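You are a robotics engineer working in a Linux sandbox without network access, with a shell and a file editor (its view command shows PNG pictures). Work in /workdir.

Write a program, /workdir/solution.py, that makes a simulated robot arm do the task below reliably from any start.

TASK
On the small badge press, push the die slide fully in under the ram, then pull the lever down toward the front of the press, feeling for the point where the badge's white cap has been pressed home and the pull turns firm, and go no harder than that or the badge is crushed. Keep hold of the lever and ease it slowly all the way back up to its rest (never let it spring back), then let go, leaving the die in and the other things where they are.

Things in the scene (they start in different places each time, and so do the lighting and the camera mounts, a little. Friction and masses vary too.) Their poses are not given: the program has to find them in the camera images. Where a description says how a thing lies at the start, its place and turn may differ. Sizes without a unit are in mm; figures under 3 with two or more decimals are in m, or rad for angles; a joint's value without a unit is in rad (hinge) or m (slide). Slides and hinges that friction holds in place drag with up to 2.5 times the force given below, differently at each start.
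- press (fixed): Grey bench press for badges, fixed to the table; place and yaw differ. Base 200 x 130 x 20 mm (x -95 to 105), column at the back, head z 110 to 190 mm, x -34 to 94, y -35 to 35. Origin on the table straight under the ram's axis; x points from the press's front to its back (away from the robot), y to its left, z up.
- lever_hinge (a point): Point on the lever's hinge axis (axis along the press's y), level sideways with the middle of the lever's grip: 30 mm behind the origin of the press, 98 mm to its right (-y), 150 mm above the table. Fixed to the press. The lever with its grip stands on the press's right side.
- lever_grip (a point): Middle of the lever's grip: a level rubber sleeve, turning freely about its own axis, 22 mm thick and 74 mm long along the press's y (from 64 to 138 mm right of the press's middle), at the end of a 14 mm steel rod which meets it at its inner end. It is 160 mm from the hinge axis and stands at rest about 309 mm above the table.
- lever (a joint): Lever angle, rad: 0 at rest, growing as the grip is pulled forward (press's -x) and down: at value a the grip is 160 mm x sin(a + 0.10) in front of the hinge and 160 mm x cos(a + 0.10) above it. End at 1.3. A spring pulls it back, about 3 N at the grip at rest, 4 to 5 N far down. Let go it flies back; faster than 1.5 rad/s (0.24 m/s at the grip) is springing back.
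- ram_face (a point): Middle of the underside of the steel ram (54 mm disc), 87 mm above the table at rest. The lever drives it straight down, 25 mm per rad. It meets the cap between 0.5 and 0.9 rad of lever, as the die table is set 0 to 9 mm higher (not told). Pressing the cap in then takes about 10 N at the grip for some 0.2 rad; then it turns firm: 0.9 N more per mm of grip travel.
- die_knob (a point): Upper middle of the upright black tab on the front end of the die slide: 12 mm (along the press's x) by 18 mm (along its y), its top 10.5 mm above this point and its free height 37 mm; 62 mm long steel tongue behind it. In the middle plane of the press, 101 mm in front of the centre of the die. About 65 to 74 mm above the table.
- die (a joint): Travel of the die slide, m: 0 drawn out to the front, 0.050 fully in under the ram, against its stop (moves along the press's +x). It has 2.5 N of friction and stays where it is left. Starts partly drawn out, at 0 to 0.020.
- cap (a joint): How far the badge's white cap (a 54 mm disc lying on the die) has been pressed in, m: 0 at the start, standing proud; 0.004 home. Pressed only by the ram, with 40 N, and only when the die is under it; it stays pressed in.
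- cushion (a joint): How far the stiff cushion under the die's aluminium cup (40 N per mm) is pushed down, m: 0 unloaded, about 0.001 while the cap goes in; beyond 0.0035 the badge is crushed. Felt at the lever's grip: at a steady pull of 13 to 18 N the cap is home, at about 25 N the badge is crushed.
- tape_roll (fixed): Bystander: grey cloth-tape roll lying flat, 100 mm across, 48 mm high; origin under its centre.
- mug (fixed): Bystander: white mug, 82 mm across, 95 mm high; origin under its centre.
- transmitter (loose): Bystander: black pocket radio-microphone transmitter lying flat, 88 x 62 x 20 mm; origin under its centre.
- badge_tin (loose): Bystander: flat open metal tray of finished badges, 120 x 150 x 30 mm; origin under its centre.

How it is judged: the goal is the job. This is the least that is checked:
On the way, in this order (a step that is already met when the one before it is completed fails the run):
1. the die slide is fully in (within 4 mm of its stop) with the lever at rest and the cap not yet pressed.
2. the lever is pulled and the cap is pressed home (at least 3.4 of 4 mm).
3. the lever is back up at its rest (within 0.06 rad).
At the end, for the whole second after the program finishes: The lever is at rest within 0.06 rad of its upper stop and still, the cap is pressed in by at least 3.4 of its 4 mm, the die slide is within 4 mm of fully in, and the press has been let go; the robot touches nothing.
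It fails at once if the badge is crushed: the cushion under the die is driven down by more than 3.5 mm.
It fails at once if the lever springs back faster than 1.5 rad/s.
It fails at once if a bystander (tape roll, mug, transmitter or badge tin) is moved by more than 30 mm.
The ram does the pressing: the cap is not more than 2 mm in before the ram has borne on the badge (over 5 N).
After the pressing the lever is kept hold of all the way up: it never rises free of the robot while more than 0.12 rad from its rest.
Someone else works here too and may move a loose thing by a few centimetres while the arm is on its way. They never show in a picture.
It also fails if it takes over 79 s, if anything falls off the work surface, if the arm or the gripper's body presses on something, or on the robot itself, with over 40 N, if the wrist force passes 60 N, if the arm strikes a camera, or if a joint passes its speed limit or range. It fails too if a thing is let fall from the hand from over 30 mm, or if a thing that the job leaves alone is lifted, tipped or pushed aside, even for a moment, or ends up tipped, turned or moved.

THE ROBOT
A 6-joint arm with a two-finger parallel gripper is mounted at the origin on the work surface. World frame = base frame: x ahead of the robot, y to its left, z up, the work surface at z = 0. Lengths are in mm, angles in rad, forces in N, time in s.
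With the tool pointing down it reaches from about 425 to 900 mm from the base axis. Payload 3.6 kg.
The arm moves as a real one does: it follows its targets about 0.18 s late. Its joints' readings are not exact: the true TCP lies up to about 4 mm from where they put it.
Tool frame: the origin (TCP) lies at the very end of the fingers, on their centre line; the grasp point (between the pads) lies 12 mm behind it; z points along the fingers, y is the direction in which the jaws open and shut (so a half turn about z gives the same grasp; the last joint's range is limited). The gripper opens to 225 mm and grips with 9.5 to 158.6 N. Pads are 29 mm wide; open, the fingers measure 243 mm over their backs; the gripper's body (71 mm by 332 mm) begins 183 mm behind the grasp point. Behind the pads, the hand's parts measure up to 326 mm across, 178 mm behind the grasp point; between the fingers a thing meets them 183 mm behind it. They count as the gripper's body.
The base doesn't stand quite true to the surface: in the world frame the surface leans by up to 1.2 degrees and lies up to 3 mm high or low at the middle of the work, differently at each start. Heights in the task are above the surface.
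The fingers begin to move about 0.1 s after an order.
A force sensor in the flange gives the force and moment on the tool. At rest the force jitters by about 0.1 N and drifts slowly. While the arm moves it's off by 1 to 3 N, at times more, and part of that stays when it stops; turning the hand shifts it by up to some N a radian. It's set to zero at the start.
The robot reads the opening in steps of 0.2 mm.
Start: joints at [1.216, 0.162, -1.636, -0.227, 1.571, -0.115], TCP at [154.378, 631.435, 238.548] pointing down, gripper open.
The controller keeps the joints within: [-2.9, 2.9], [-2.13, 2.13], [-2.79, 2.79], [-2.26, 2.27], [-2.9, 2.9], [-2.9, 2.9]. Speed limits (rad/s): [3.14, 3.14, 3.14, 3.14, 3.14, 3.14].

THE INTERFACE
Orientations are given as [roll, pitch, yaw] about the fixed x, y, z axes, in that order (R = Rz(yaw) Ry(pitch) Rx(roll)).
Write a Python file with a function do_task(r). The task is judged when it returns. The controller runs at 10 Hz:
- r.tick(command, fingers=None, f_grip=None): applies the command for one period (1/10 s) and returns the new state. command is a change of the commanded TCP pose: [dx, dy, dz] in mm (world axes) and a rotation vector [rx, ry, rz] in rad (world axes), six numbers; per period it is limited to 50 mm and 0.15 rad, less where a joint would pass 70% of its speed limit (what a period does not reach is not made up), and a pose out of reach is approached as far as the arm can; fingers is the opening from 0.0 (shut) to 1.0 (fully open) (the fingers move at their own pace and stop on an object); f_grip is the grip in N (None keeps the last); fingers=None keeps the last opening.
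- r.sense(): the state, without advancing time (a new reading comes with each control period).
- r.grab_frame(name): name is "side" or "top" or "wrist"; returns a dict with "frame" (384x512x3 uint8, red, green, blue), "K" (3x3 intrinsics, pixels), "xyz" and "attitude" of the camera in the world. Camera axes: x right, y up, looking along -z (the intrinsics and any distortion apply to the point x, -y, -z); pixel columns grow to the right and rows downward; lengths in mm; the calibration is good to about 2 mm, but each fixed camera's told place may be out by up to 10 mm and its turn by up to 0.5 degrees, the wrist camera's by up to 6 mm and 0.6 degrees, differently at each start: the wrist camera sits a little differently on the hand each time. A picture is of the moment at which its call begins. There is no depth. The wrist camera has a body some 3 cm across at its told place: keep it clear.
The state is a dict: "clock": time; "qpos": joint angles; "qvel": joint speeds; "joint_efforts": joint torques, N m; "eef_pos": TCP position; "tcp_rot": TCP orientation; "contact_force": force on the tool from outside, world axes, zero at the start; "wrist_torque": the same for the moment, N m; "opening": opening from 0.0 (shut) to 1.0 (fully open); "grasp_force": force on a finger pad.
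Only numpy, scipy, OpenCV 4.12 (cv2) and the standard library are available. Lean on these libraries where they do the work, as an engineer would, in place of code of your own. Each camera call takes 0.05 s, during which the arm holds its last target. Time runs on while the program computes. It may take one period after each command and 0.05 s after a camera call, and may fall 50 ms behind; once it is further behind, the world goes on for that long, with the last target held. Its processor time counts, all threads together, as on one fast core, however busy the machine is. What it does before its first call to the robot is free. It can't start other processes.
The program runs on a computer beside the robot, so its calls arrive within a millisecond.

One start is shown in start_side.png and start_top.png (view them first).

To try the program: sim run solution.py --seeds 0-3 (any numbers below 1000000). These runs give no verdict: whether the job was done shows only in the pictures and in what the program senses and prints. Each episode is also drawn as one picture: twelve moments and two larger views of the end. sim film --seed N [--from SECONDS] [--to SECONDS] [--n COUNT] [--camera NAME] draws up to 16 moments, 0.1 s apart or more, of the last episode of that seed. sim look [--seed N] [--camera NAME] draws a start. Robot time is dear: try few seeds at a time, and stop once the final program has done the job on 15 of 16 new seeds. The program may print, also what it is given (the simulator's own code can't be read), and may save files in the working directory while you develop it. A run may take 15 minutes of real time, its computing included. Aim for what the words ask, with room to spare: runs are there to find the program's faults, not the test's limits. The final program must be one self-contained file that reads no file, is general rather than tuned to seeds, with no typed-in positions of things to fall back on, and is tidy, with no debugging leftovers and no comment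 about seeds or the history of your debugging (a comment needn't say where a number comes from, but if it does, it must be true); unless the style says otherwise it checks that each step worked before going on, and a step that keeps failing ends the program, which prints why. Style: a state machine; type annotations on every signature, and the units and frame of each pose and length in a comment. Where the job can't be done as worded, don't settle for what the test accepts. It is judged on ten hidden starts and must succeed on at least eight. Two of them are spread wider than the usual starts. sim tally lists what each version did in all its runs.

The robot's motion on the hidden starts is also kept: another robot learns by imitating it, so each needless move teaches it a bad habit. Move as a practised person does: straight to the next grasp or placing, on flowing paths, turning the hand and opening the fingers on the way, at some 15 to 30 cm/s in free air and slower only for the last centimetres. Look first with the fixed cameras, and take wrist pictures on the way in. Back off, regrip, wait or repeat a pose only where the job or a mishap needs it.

View /workdir/start_side.png

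View /workdir/start_top.png

```bash
cd /workdir; ls -la; sim --help; sim run --help; sim look --help; sim film --help; python3 -c "import sys,matplotlib;print(sys.version)"; nproc
```

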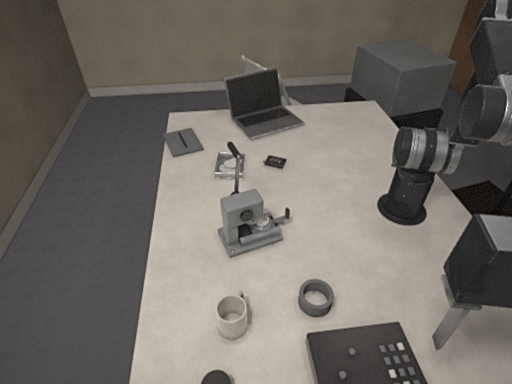

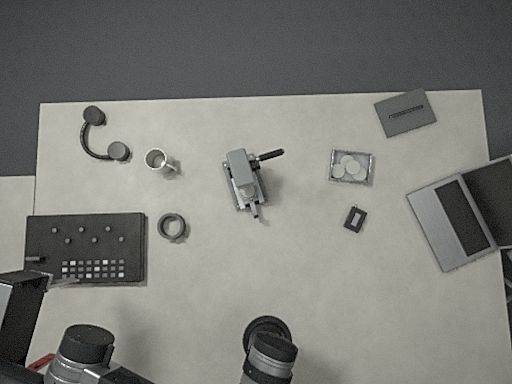

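```text
total 540
drwxr-xr-x  3 agent agent   4096 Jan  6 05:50 .
drwxr-xr-x 23 root  root    4096 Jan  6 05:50 ..
drwxr-xr-x  2 agent agent   4096 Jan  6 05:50 pics
-rw-r--r--  1 agent agent 256375 Jan  1  1970 start_side.png
-rw-r--r--  1 agent agent 280487 Jan  1  1970 start_top.png
usage: sim [-h] {run,look,film,tally} ...

positional arguments:
  {run,look,film,tally}

options:
  -h, --help            show this help message and exit
usage: sim run [-h] [--seeds SEEDS] [--film] program

positional arguments:
  program

options:
  -h, --help     show this help message and exit
  --seeds SEEDS
  --film
usage: sim look [-h] [--seed SEED] [--camera CAMERA]

options:
  -h, --help       show this help message and exit
  --seed SEED
  --camera CAMERA
usage: sim film [-h] [--seed SEED] [--from START] [--to STOP] [--n N]
                [--camera CAMERA]

options:
  -h, --help       show this help message and exit
  --seed SEED
  --from START
  --to STOP
  --n N
  --camera CAMERA
4
Traceback (most recent call last):
  File "<string>", line 1, in <module>
    import sys,matplotlib;print(sys.version)
    ^^^^^^^^^^^^^^^^^^^^^
ModuleNotFoundError: No module named 'matplotlib'
```

```bash
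cd /workdir; mkdir -p d; cat > probe.py <<'E'
import numpy as np, cv2, pickle, os, time
def do_task(r):
    s=r.sense(); print(s)
    out={'s':s}
    for n in ['side','top','wrist']:
        f=r.grab_frame(n); out[n]=f
        print(n,{k:np.round(v,3).tolist() for k,v in f.items() if k!='frame'})
    k=len(os.listdir('d'))
    pickle.dump(out,open(f'd/p{k}.pkl','wb'))
E
sim run probe.py --seeds 0-1; ls d pics; sim look --seed 2; python3 -V
```

```text
seed 0: ran (1.45 s)
  peaks (forces smoothed over 0.04 s; joint_speed as a share of its limit): {'wrist_N': 0.29, 'joint_speed': 0.0}
  printed:
    {'clock': 0.0, 'qpos': array([ 1.21568938,  0.16183889, -1.63629065, -0.22642121,  1.57080382,
           -0.11533082]), 'qvel': array([ 8.97446238e-04, -6.08567238e-04, -1.57432312e-03, -1.48760785e-03,
           -1.30643478e-03,  5.75257626e-05]), 'joint_efforts': array([-8.45394181e-02, -5.14207821e+01,  4.06847332e+01, -1.10807065e+01,
           -4.69072433e-02,  2.37601620e-02]), 'eef_pos': array([154.27725334, 631.1492773 , 238.03685919]), 'tcp_rot': array([-3.14148026e+00,  9.05080488e-04,  1.33102025e+00]), 'contact_force': array([0., 0., 0.]), 'wrist_torque': array([-6.66503297e-05, -9.37791432e-04,  5.67279790e-04]), 'grasp_force': 0.0, 'opening': 0.999933291826025}
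    side {'K': [[343.097, 0.0, 259.667], [0.0, 343.097, 188.944], [0.0, 0.0, 1.0]], 'xyz': [692.068, 877.017, 905.47], 'attitude': [0.891, -0.022, 2.999]}
    top {'K': [[347.738, 0.0, 258.809], [0.0, 347.738, 185.875], [0.0, 0.0, 1.0]], 'xyz': [411.634, -11.497, 1326.852], 'attitude': [0.122, 0.009, -1.581]}
    wrist {'K': [[319.769, 0.0, 254.33], [0.0, 319.769, 194.711], [0.0, 0.0, 1.0]], 'xyz': [159.858, 724.294, 532.029], 'attitude': [-0.225, -0.0, -0.24]}
seed 1: ran (1.45 s)
  peaks (forces smoothed over 0.04 s; joint_speed as a share of its limit): {'wrist_N': 0.3, 'joint_speed': 0.0}
  printed:
    {'clock': 0.0, 'qpos': array([ 1.21571187,  0.1618481 , -1.63630656, -0.22643414,  1.57081414,
           -0.11529317]), 'qvel': array([-3.77878944e-04,  3.76153194e-04, -1.75864915e-03, -6.78129315e-05,
            2.35049733e-03,  1.67450368e-03]), 'joint_efforts': array([-8.23918219e-01, -5.92831496e+01,  4.08859991e+01, -1.11477138e+01,
           -3.25201522e-02,  5.52459593e-02]), 'eef_pos': array([154.25834346, 631.15153387, 238.02485811]), 'tcp_rot': array([-3.14146864e+00,  9.16005994e-04,  1.33100508e+00]), 'contact_force': array([0., 0., 0.]), 'wrist_torque': array([0.01086954, 0.00724594, 0.00409576]), 'grasp_force': 0.0, 'opening': 0.999933291826025}
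    side {'K': [[343.097, 0.0, 259.667], [0.0, 343.097, 188.944], [0.0, 0.0, 1.0]], 'xyz': [706.446, 901.95, 904.332], 'attitude': [0.901, -0.0, 2.966]}
    top {'K': [[347.738, 0.0, 258.809], [0.0, 347.738, 185.875], [0.0, 0.0, 1.0]], 'xyz': [410.976, 16.829, 1344.4], 'attitude': [0.116, 0.005, -1.591]}
    wrist {'K': [[319.769, 0.0, 254.33], [0.0, 319.769, 194.711], [0.0, 0.0, 1.0]], 'xyz': [159.851, 724.295, 532.029], 'attitude': [-0.225, -0.0, -0.24]}
2 run
d:
p0.pkl
p1.pkl

pics:
picture: /workdir/pics/look_1.png
Python 3.13.15
```

```bash
cd /workdir; sed -i 's/print(s)/pass/; /print(n/d' probe.py; sim run probe.py --seeds 2-11 >/dev/null; cat > v.py <<'E'
import pickle,cv2,numpy as np
rows=[]
for n in ['top','side']:
    ims=[pickle.load(open(f'd/p{k}.pkl','rb'))[n]['frame'][...,::-1] for k in range(12)]
    cv2.imwrite(f'all_{n}.png',np.vstack([np.hstack(ims[i:i+4]) for i in range(0,12,4)]))
d=pickle.load(open('d/p0.pkl','rb'))
a=cv2.resize(d['top']['frame'][120:250,190:320,::-1],None,fx=6,fy=6,interpolation=cv2.INTER_CUBIC)
b=cv2.resize(d['side']['frame'][135:265,190:320,::-1],None,fx=6,fy=6,interpolation=cv2.INTER_CUBIC)
cv2.imwrite('z.png',np.hstack([a,b]));cv2.imwrite('w.png',d['wrist']['frame'][...,::-1])
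E
python3 v.py
```

View /workdir/all_top.png

View /workdir/all_side.png

View /workdir/z.png

View /workdir/w.png

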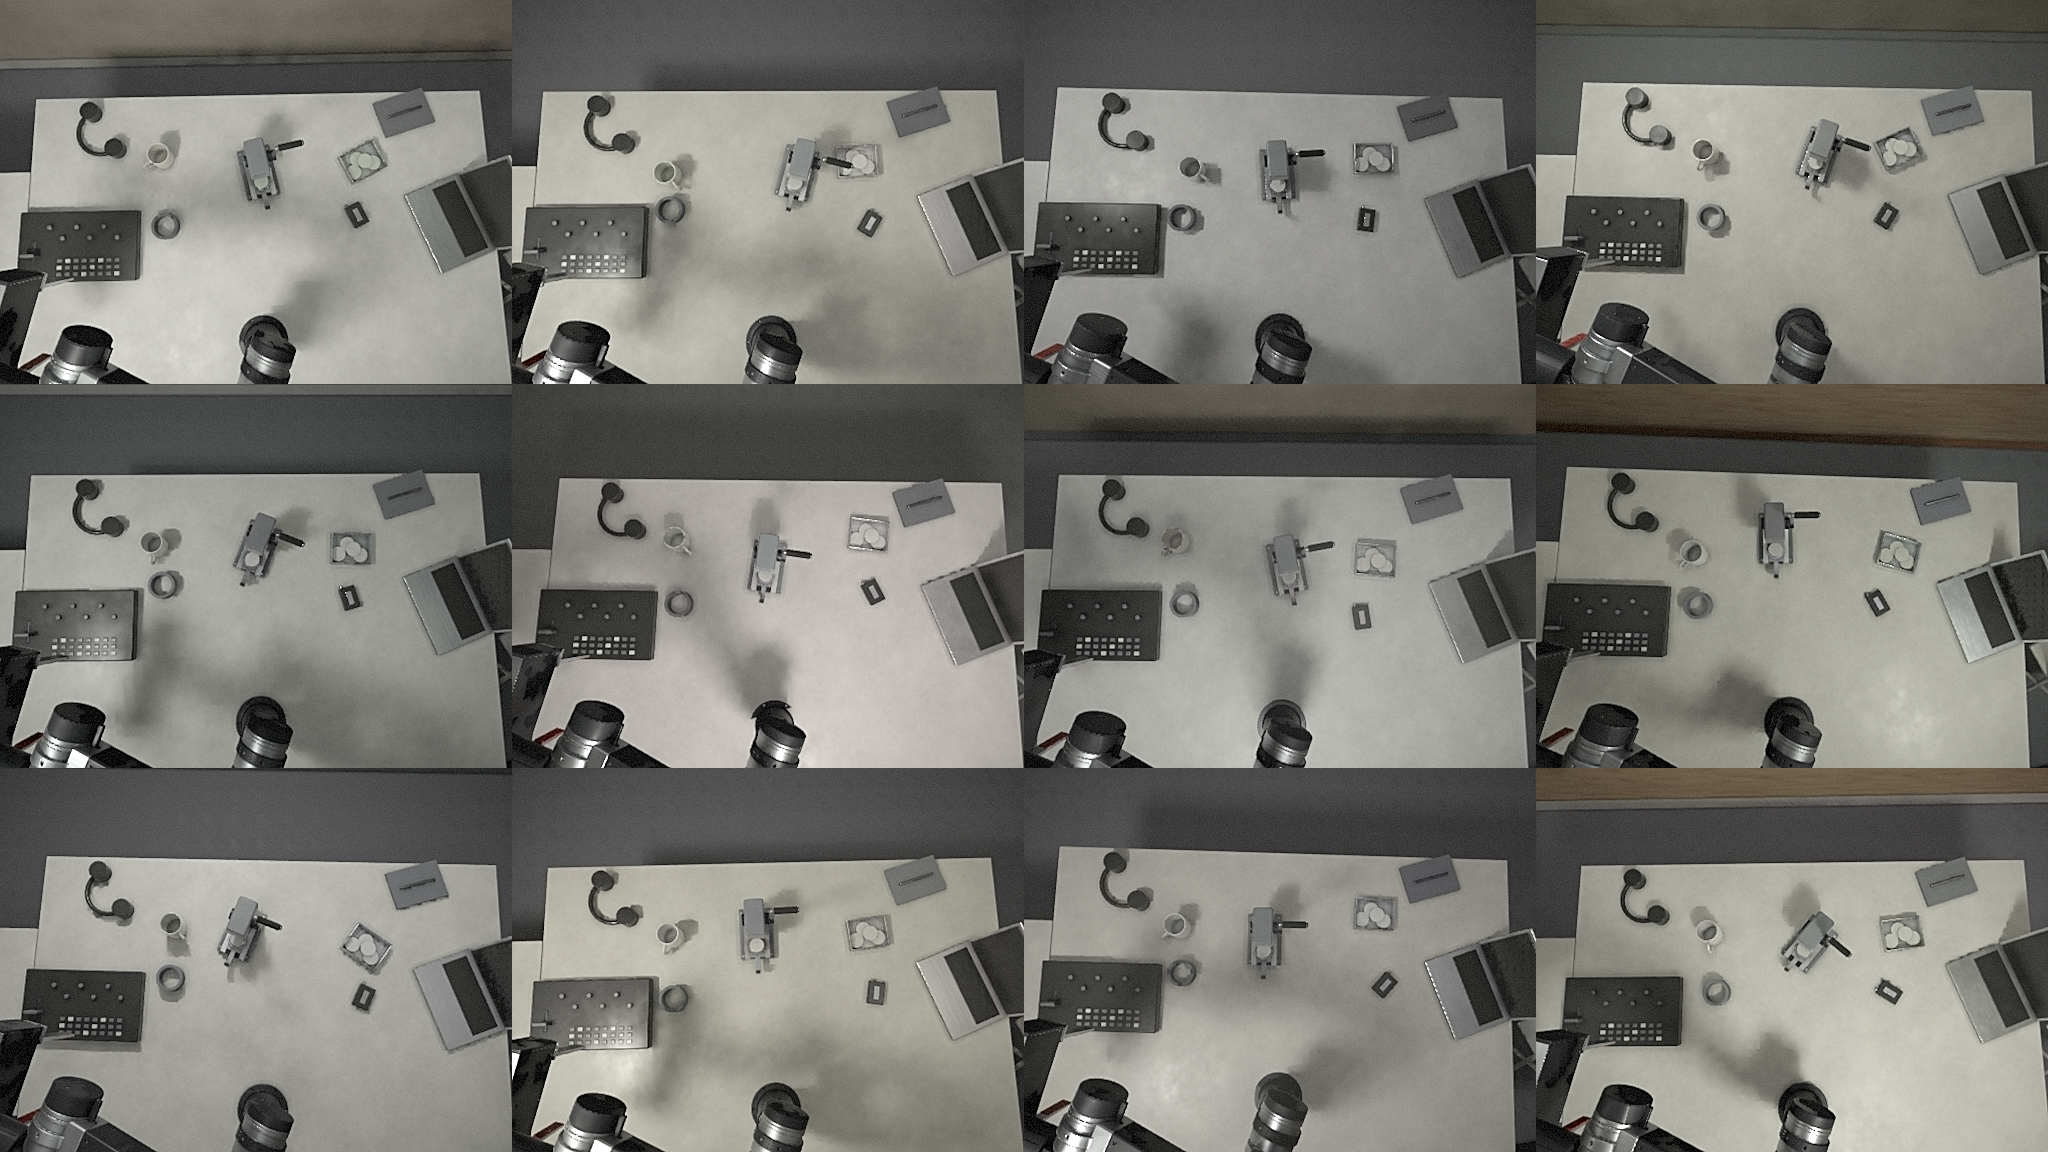

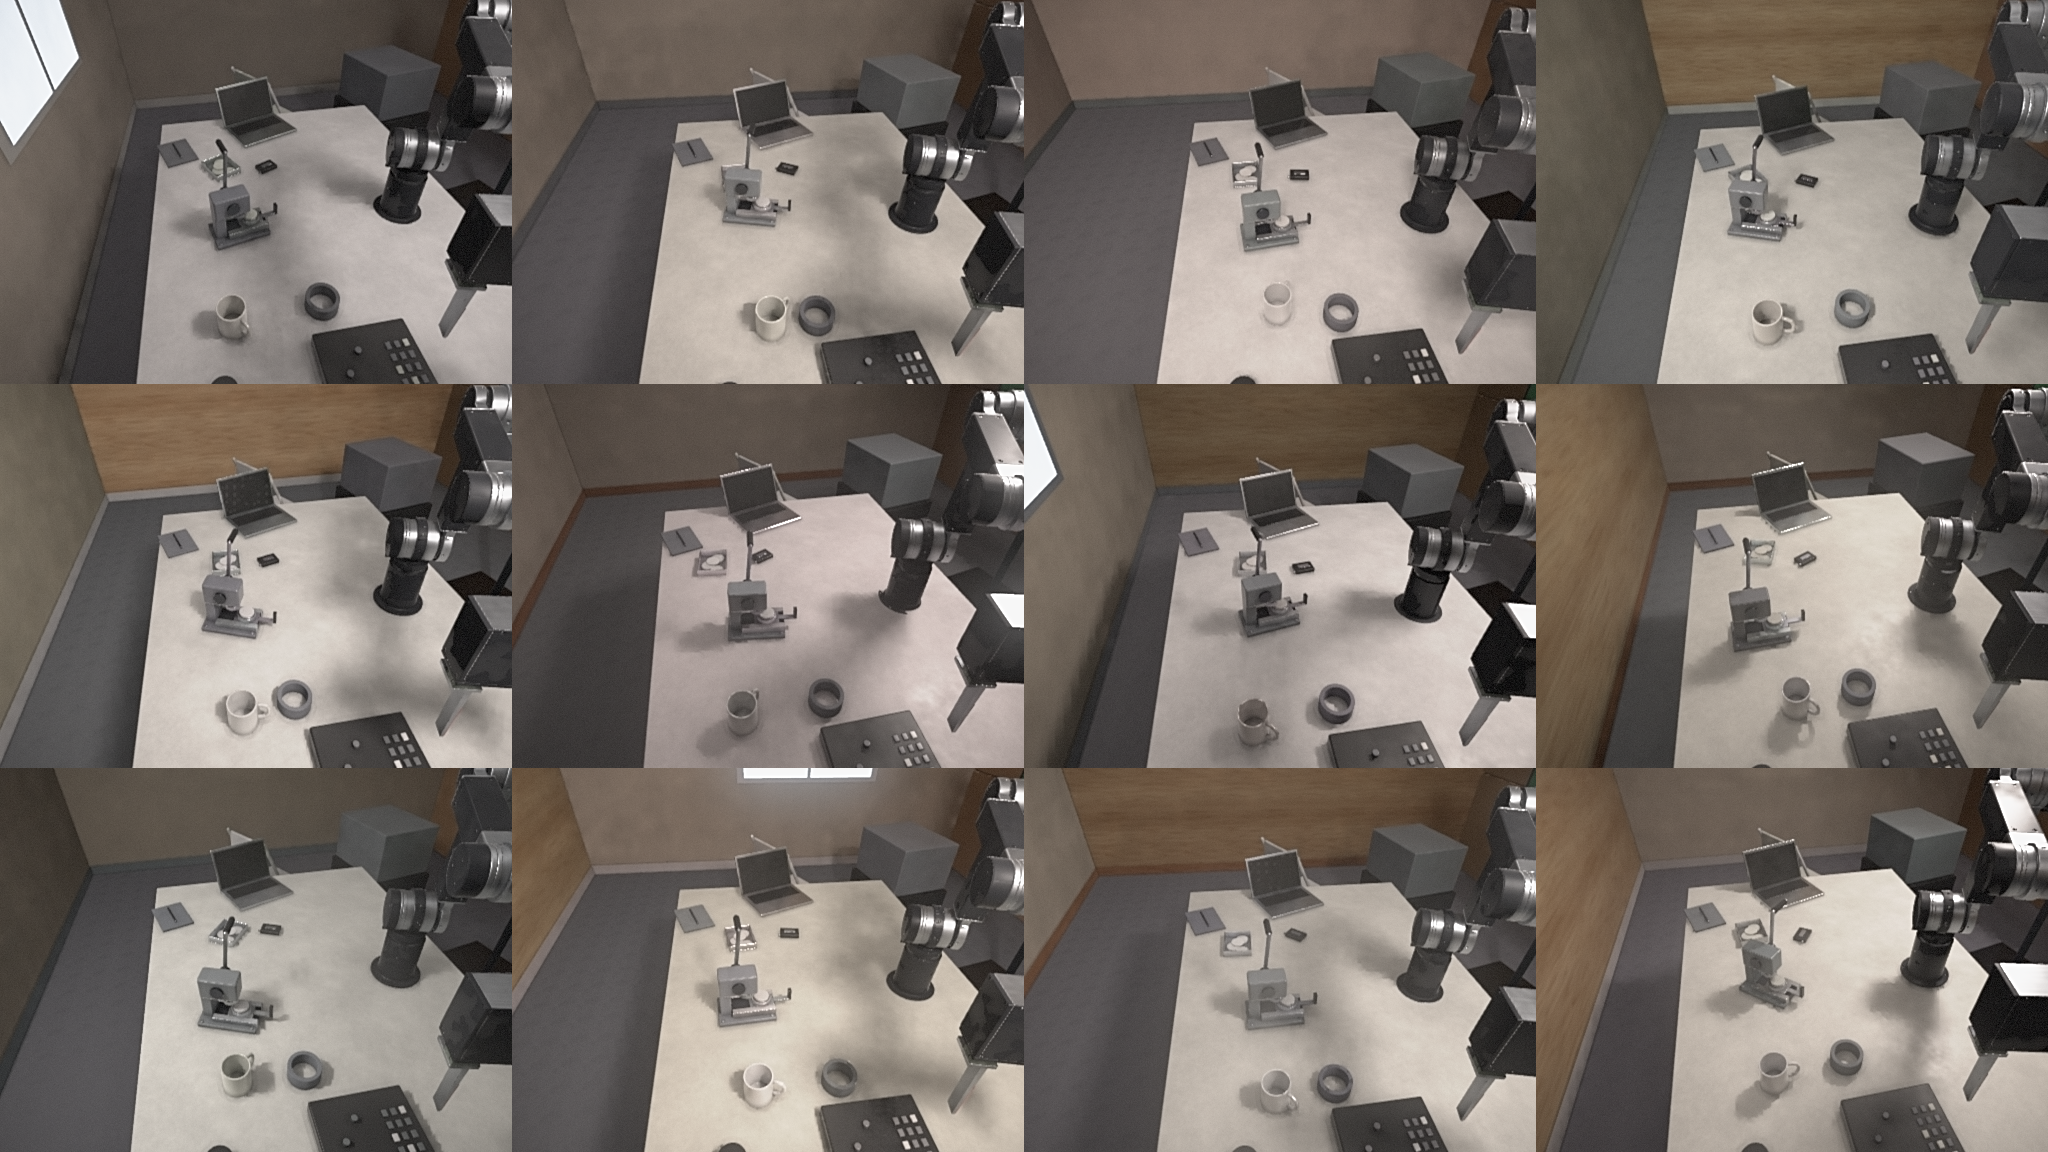

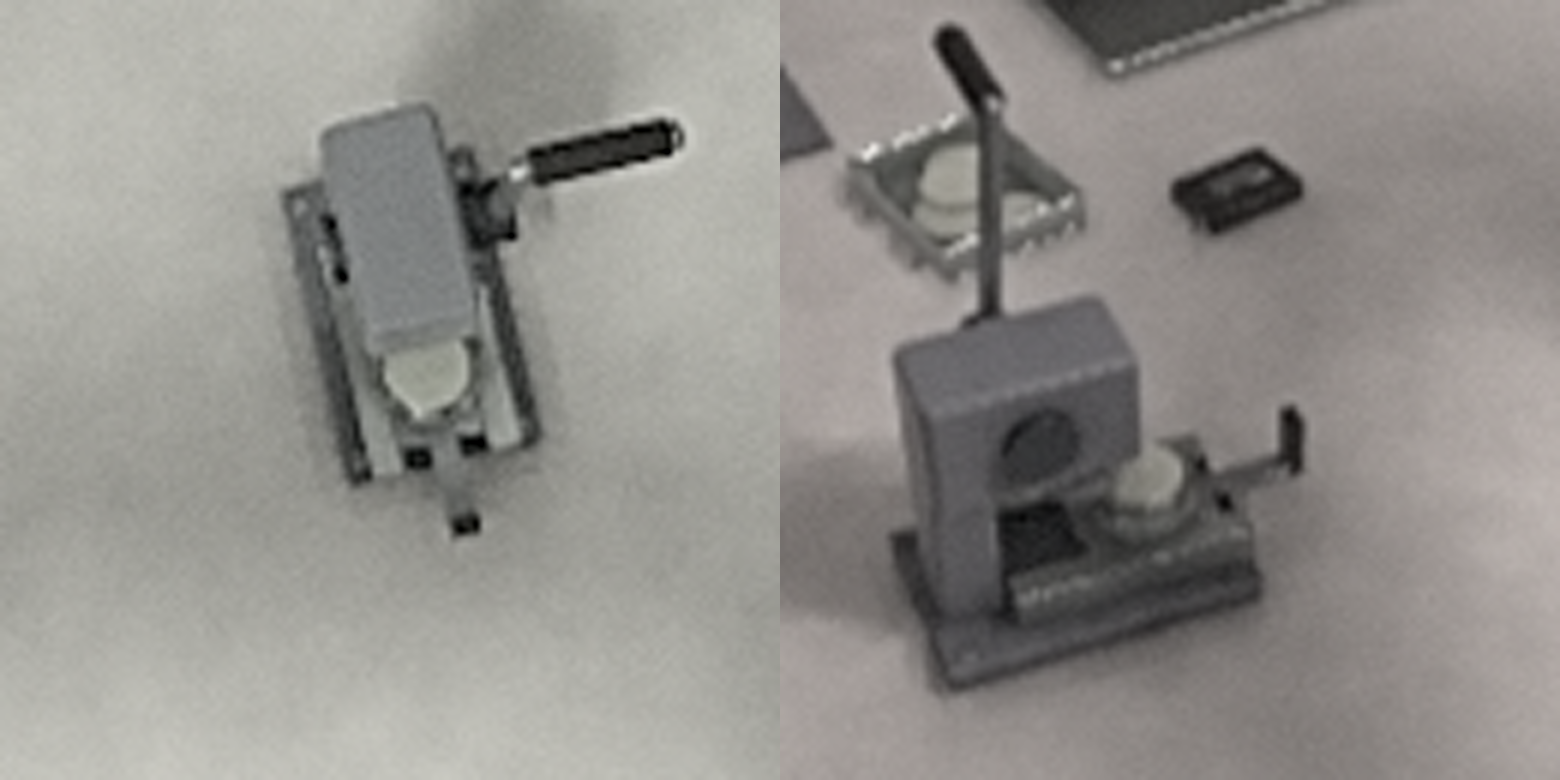

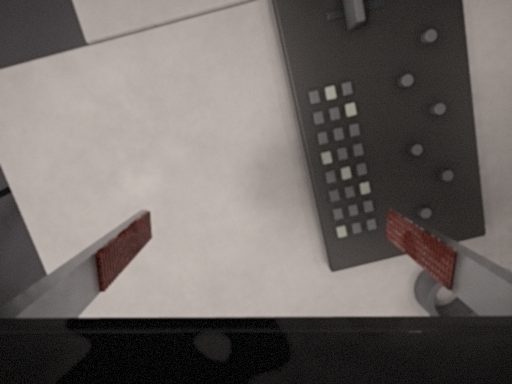

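```bash
cd /workdir; cat > vis0.py <<'E'
import numpy as np, cv2, pickle, time
from scipy.spatial.transform import Rotation as Rot
def proj(f,P):
    c=(P-f['xyz'])@Rot.from_euler('xyz',f['attitude']).as_matrix()
    K=np.array(f['K']); return np.stack([K[0,2]+K[0,0]*c[...,0]/-c[...,2],K[1,2]+K[1,1]*c[...,1]/c[...,2]],-1)
def cands(f,n=4):
    S=3.;xs=np.arange(350,1000,S);ys=np.arange(-550,450,S)
    P=np.stack(np.broadcast_arrays(xs[None],ys[:,None],309.),-1)
    uv=proj(f,P).astype(np.float32)
    g=np.log(cv2.cvtColor(f['frame'],cv2.COLOR_RGB2GRAY).astype(np.float32)+15)
    im=cv2.remap(g,uv,None,cv2.INTER_LINEAR,borderMode=cv2.BORDER_REPLICATE)
    k=np.arange(-18,19)*S;X,Y=np.meshgrid(k,k);yaws=np.radians(np.arange(-80,81,8));sc=[]
    for a in yaws:
        u=X*np.cos(a)+Y*np.sin(a);v=-X*np.sin(a)+Y*np.cos(a)
        m=lambda M:cv2.filter2D(im,-1,(M/M.sum()).astype(np.float32))
        sc.append(np.minimum(np.minimum(m((abs(v)<35)&(abs(u-19)<5)),m((abs(v)<35)&(abs(u+19)<5))),m((abs(v+50)<6)&(abs(u)<12)))-m((abs(v)<35)&(abs(u)<8)))
    sc=np.array(sc);b=sc.max(0);out=[]
    for i in range(n):
        r,c=np.unravel_index(b.argmax(),b.shape);a=yaws[sc[:,r,c].argmax()]
        o=np.array([xs[c],ys[r]])-Rot.from_euler('z',a).apply([14,-101,0])[:2]
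        out.append((*o,a,b[r,c]));cv2.circle(b,(int(c),int(r)),15,-9,-1)
    return np.array(out)
if __name__=='__main__':
  for k in range(12):
    d=pickle.load(open(f'd/p{k}.pkl','rb'));t=time.time();c=cands(d['top']);print(k,np.round(c[0],2),np.round(c[1:,3],2),round(time.time()-t,2))
E
python3 vis0.py
```

```text
0 [6.2808e+02 1.9070e+01 1.4000e-01 1.1400e+00] [0.55 0.52 0.43] 0.39
1 [ 6.1938e+02 -1.0405e+02 -2.8000e-01  9.7000e-01] [0.64 0.48 0.48] 0.37
2 [627.    16.     0.     1.35] [0.65 0.53 0.49] 0.35
3 [ 6.5838e+02 -6.5050e+01 -2.8000e-01  1.1600e+00] [0.7  0.57 0.51] 0.29
4 [ 6.3929e+02 -2.0400e+00 -4.2000e-01  1.0800e+00] [0.65 0.54 0.47] 0.27
5 [ 5.8419e+02  3.7970e+01 -1.4000e-01  1.3400e+00] [0.54 0.48 0.47] 0.28
6 [ 5.8908e+02 -1.9930e+01  1.4000e-01  9.1000e-01] [0.36 0.35 0.34] 0.28
7 [690.    64.     0.     1.45] [0.62 0.61 0.59] 0.26
8 [ 6.3138e+02  8.7950e+01 -2.8000e-01  1.2000e+00] [0.49 0.49 0.44] 0.27
9 [666.    64.     0.     0.91] [0.58 0.5  0.4 ] 0.28
10 [597.    64.     0.     0.89] [0.44 0.42 0.41] 0.29
11 [596.2  -28.63  -0.7    1.34] [0.52 0.47 0.46] 0.31
```

```bash
cd /workdir; mkdir -p e; (sed '/^if __name__/,$d' vis0.py; cat <<'E'
import os
def do_task(r):
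    s=r.sense();out={n:r.grab_frame(n) for n in['top','side','wrist']};out['w']=[];out['log']=[];out['s']=s
    x,y,a,_=cands(out['top'])[0]
    W=lambda p:Rot.from_euler('z',a).apply(p)+[x,y,0]
    st={'p':s['eef_pos'].copy(),'yaw':s['tcp_rot'][2]}
    def go(q,yaw,n,fing,shots=()):
        p0=st['p'].copy();y0=st['yaw']
        for i in range(1,n+1):
            t=i/n;t=t*t*(3-2*t)
            az=(1-t)*np.arctan2(p0[1],p0[0])+t*np.arctan2(q[1],q[0]);rr=(1-t)*np.hypot(*p0[:2])+t*np.hypot(*q[:2])
            p=np.array([rr*np.cos(az),rr*np.sin(az),(1-t)*p0[2]+t*q[2]]);yy=y0+t*(yaw-y0)
            s=r.tick([*(p-st['p']),0,0,yy-st['yaw']],fing,40);st['p']=p;st['yaw']=yy;out['log'].append((p,s))
            if i in shots: out['w'].append((r.grab_frame('wrist'),s))
    go(W([-185,0,140]),a+np.pi/2,36,0,(22,26,30,36))
    go(st['p'],st['yaw'],6,0,(6,))
    go(W([-120,-60,370]),a+np.pi/2,16,.3,(10,13))
    go(W([14,-101,370]),a+np.pi/2,12,.3,(6,))
    go(st['p'],st['yaw'],6,.3,(6,));out['side2']=r.grab_frame('side')
    pickle.dump(out,open(f"e/p{len(os.listdir('e'))}.pkl",'wb'))
E
) > probe2.py; sim run probe2.py --seeds 0-1; cat > v2.py <<'E'
import pickle,cv2,numpy as np
d=pickle.load(open('e/p0.pkl','rb'))
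ims=[f['frame'][...,::-1] for f,s in d['w']]
cv2.imwrite('w.png',np.vstack([np.hstack(ims[i:i+3]) for i in range(0,9,3)]))
np.set_printoptions(precision=2,suppress=True,linewidth=200)
for p,s in d['log'][::2]: print(round(s['clock'],2),p,s['eef_pos']-p,s['contact_force'],round(s['opening']*225,1),round(s['grasp_force'],1))
for f,s in d['w']:print(f['xyz']-s['eef_pos'],f['attitude'],s['qpos'])
E
python3 v2.py
```

View /workdir/w.png

```text
seed 0: ran (9.69 s, 0.14 s of it while the program computed)
  peaks (forces smoothed over 0.04 s; joint_speed as a share of its limit): {'wrist_N': 3.37, 'joint_speed': 0.21}
seed 1: ran (9.65 s, 0.1 s of it while the program computed)
  peaks (forces smoothed over 0.04 s; joint_speed as a share of its limit): {'wrist_N': 3.15, 'joint_speed': 0.23}
seed 0 drawn, picture: /workdir/pics/film_14_0.png
seed 1 drawn, picture: /workdir/pics/film_14_1.png
2 run
0.39 [156.24 630.19 237.81] [-1.97  0.96  0.21] [0.03 0.02 0.22] 225.0 0.0
0.59 [171.16 622.6  236.11] [-12.85   7.18   1.53] [-2.04  2.17  0.27] 203.7 0.0
0.79 [198.52 607.35 232.89] [-22.79  13.06   2.26] [-1.77  1.42  0.06] 176.9 0.0
0.99 [235.22 583.9  228.36] [-30.35  19.99   4.04] [-1.15  1.29  0.09] 149.9 0.0
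1.19 [277.76 551.72 222.72] [-35.44  27.59   5.19] [-0.87  1.    0.27] 122.8 0.0
1.39 [322.52 510.69 216.17] [-37.47  35.38   6.09] [-0.88  1.9  -0.13] 95.8 0.0
1.59 [365.95 461.32 208.92] [-36.45  42.69   6.75] [-0.66  1.89  0.76] 68.8 0.0
1.79 [404.91 404.9  201.16] [-32.68  48.89   7.26] [-0.84  1.62 -0.31] 41.7 0.0
1.99 [436.96 343.42 193.1 ] [-26.79  53.35   7.61] [0.42 1.47 0.28] 14.7 0.0
2.19 [460.56 279.43 184.94] [-19.57  55.59   7.74] [-0.04  0.54 -0.06] 0.4 0.0
2.39 [475.18 215.68 176.88] [-11.89  55.44   7.7 ] [ 0.45 -0.24 -0.49] 0.4 0.0
2.64 [481.32 154.86 169.12] [-3.39 43.27  6.15] [ 0.43  0.91 -0.11] 0.4 0.0
2.84 [480.28  99.34 161.87] [ 1.53 47.09  6.87] [0.62 0.2  0.22] 0.4 0.0
3.09 [474.03  50.95 155.32] [ 5.06 34.25  5.29] [0.52 1.72 0.41] 0.4 0.0
3.29 [464.83  10.98 149.68] [ 8.2  34.04  5.49] [ 0.53  0.02 -0.17] 0.4 0.0
3.54 [455.06 -19.77 145.15] [ 7.19 21.75  3.83] [ 0.64 -0.02 -0.76] 0.4 0.0
3.74 [446.9  -40.8  141.93] [ 7.19 18.31  3.35] [-0.13 -0.43 -0.  ] 0.4 0.0
3.94 [442.18 -51.66 140.22] [ 4.45 10.34  2.1 ] [-0.25  0.   -0.65] 0.4 0.0
4.19 [441.55 -53.06 140.  ] [0.68 1.6  0.72] [ 0.04 -0.23  0.05] 0.4 0.0
4.39 [441.55 -53.06 140.  ] [0.17 0.45 0.53] [ 0.42  0.19 -0.01] 0.4 0.0
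4.59 [441.55 -53.06 140.  ] [0.1  0.32 0.5 ] [ 0.63  0.45 -0.15] 0.4 0.0
4.84 [442.13 -53.83 142.58] [-0.46  0.99 -2.  ] [ 0.47  0.65 -0.  ] 0.4 0.0
5.04 [446.27 -59.42 161.23] [ -5.35   5.34 -17.27] [-0.67  0.23 -2.16] 21.6 0.0
5.24 [453.25 -69.29 193.34] [ -6.55   8.66 -27.9 ] [ 0.28 -0.15 -0.76] 48.7 0.0
5.44 [461.67 -82.06 233.55] [ -7.44  11.2  -35.57] [-0.36  0.36 -0.29] 66.8 0.0
5.64 [470.27 -96.17 276.45] [ -7.33  12.4  -37.66] [-0.35  0.09 -0.92] 67.4 0.0
5.89 [ 477.93 -109.85  316.66] [ -5.09   9.91 -25.79] [-0.01 -0.6   0.54] 67.6 0.0
6.09 [ 483.77 -121.08  348.77] [ -5.22  10.02 -24.97] [ 0.72  0.33 -0.01] 67.6 0.0
6.34 [ 487.05 -127.73  367.42] [ -3.21   5.93 -12.45] [ 0.13 -0.17  0.3 ] 67.6 0.0
6.54 [ 489.88 -129.99  370.  ] [-3.31  3.05 -1.28] [-0.45 -0.17  0.95] 67.6 0.0
6.74 [ 506.36 -139.46  370.  ] [-13.31   8.08   0.66] [-1.07  0.75  0.63] 67.6 0.0
6.94 [ 532.61 -155.38  370.  ] [-23.8   14.42  -0.94] [-1.31  0.98 -0.51] 67.6 0.0
7.19 [ 561.73 -174.3   370.  ] [-22.1   14.32  -0.88] [-0.5  0.9  0.2] 67.6 0.0
7.39 [ 587.17 -191.96  370.  ] [-22.63  15.75  -0.21] [-0.23  0.56  1.09] 67.6 0.0
7.59 [ 602.77 -203.34  370.  ] [-14.11  10.5    0.3 ] [ 0.81 -0.24 -0.26] 67.6 0.0
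7.79 [ 605. -205.  370.] [-1.95  2.03  1.28] [ 1.71 -0.3   0.76] 67.6 0.0
7.99 [ 605. -205.  370.] [0.18 0.36 0.93] [ 0.02 -0.08  0.09] 67.6 0.0
8.19 [ 605. -205.  370.] [0.24 0.24 0.79] [0.21 0.38 0.5 ] 67.6 0.0
[  7.8   92.73 294.08] [-0.22 -0.   -0.26] [ 0.33 -0.08 -2.06 -0.42  1.57 -0.98]
[  8.36  92.68 294.1 ] [-0.22 -0.   -0.27] [ 0.09 -0.14 -2.17 -0.46  1.57 -1.21]
[  8.83  92.63 294.09] [-0.22 -0.   -0.28] [-0.11 -0.19 -2.25 -0.49  1.57 -1.4 ]
[  9.14  92.62 294.08] [-0.22 -0.   -0.28] [-0.27 -0.24 -2.32 -0.51  1.57 -1.57]
[  9.15  92.6  294.1 ] [-0.22 -0.   -0.28] [-0.29 -0.24 -2.32 -0.51  1.57 -1.58]
[  7.69  93.13 293.97] [-0.22 -0.01 -0.28] [-0.35 -0.27 -1.97 -0.14  1.57 -1.64]
[  7.17  93.4  293.88] [-0.22 -0.01 -0.28] [-0.38 -0.24 -1.77  0.03  1.57 -1.67]
[ 10.72  91.9  294.25] [-0.22  0.01 -0.28] [-0.42 -0.1  -1.52  0.16  1.57 -1.71]
[  9.01  92.67 294.08] [-0.22 -0.   -0.28] [-0.44  0.12 -1.29  0.15  1.57 -1.74]
```

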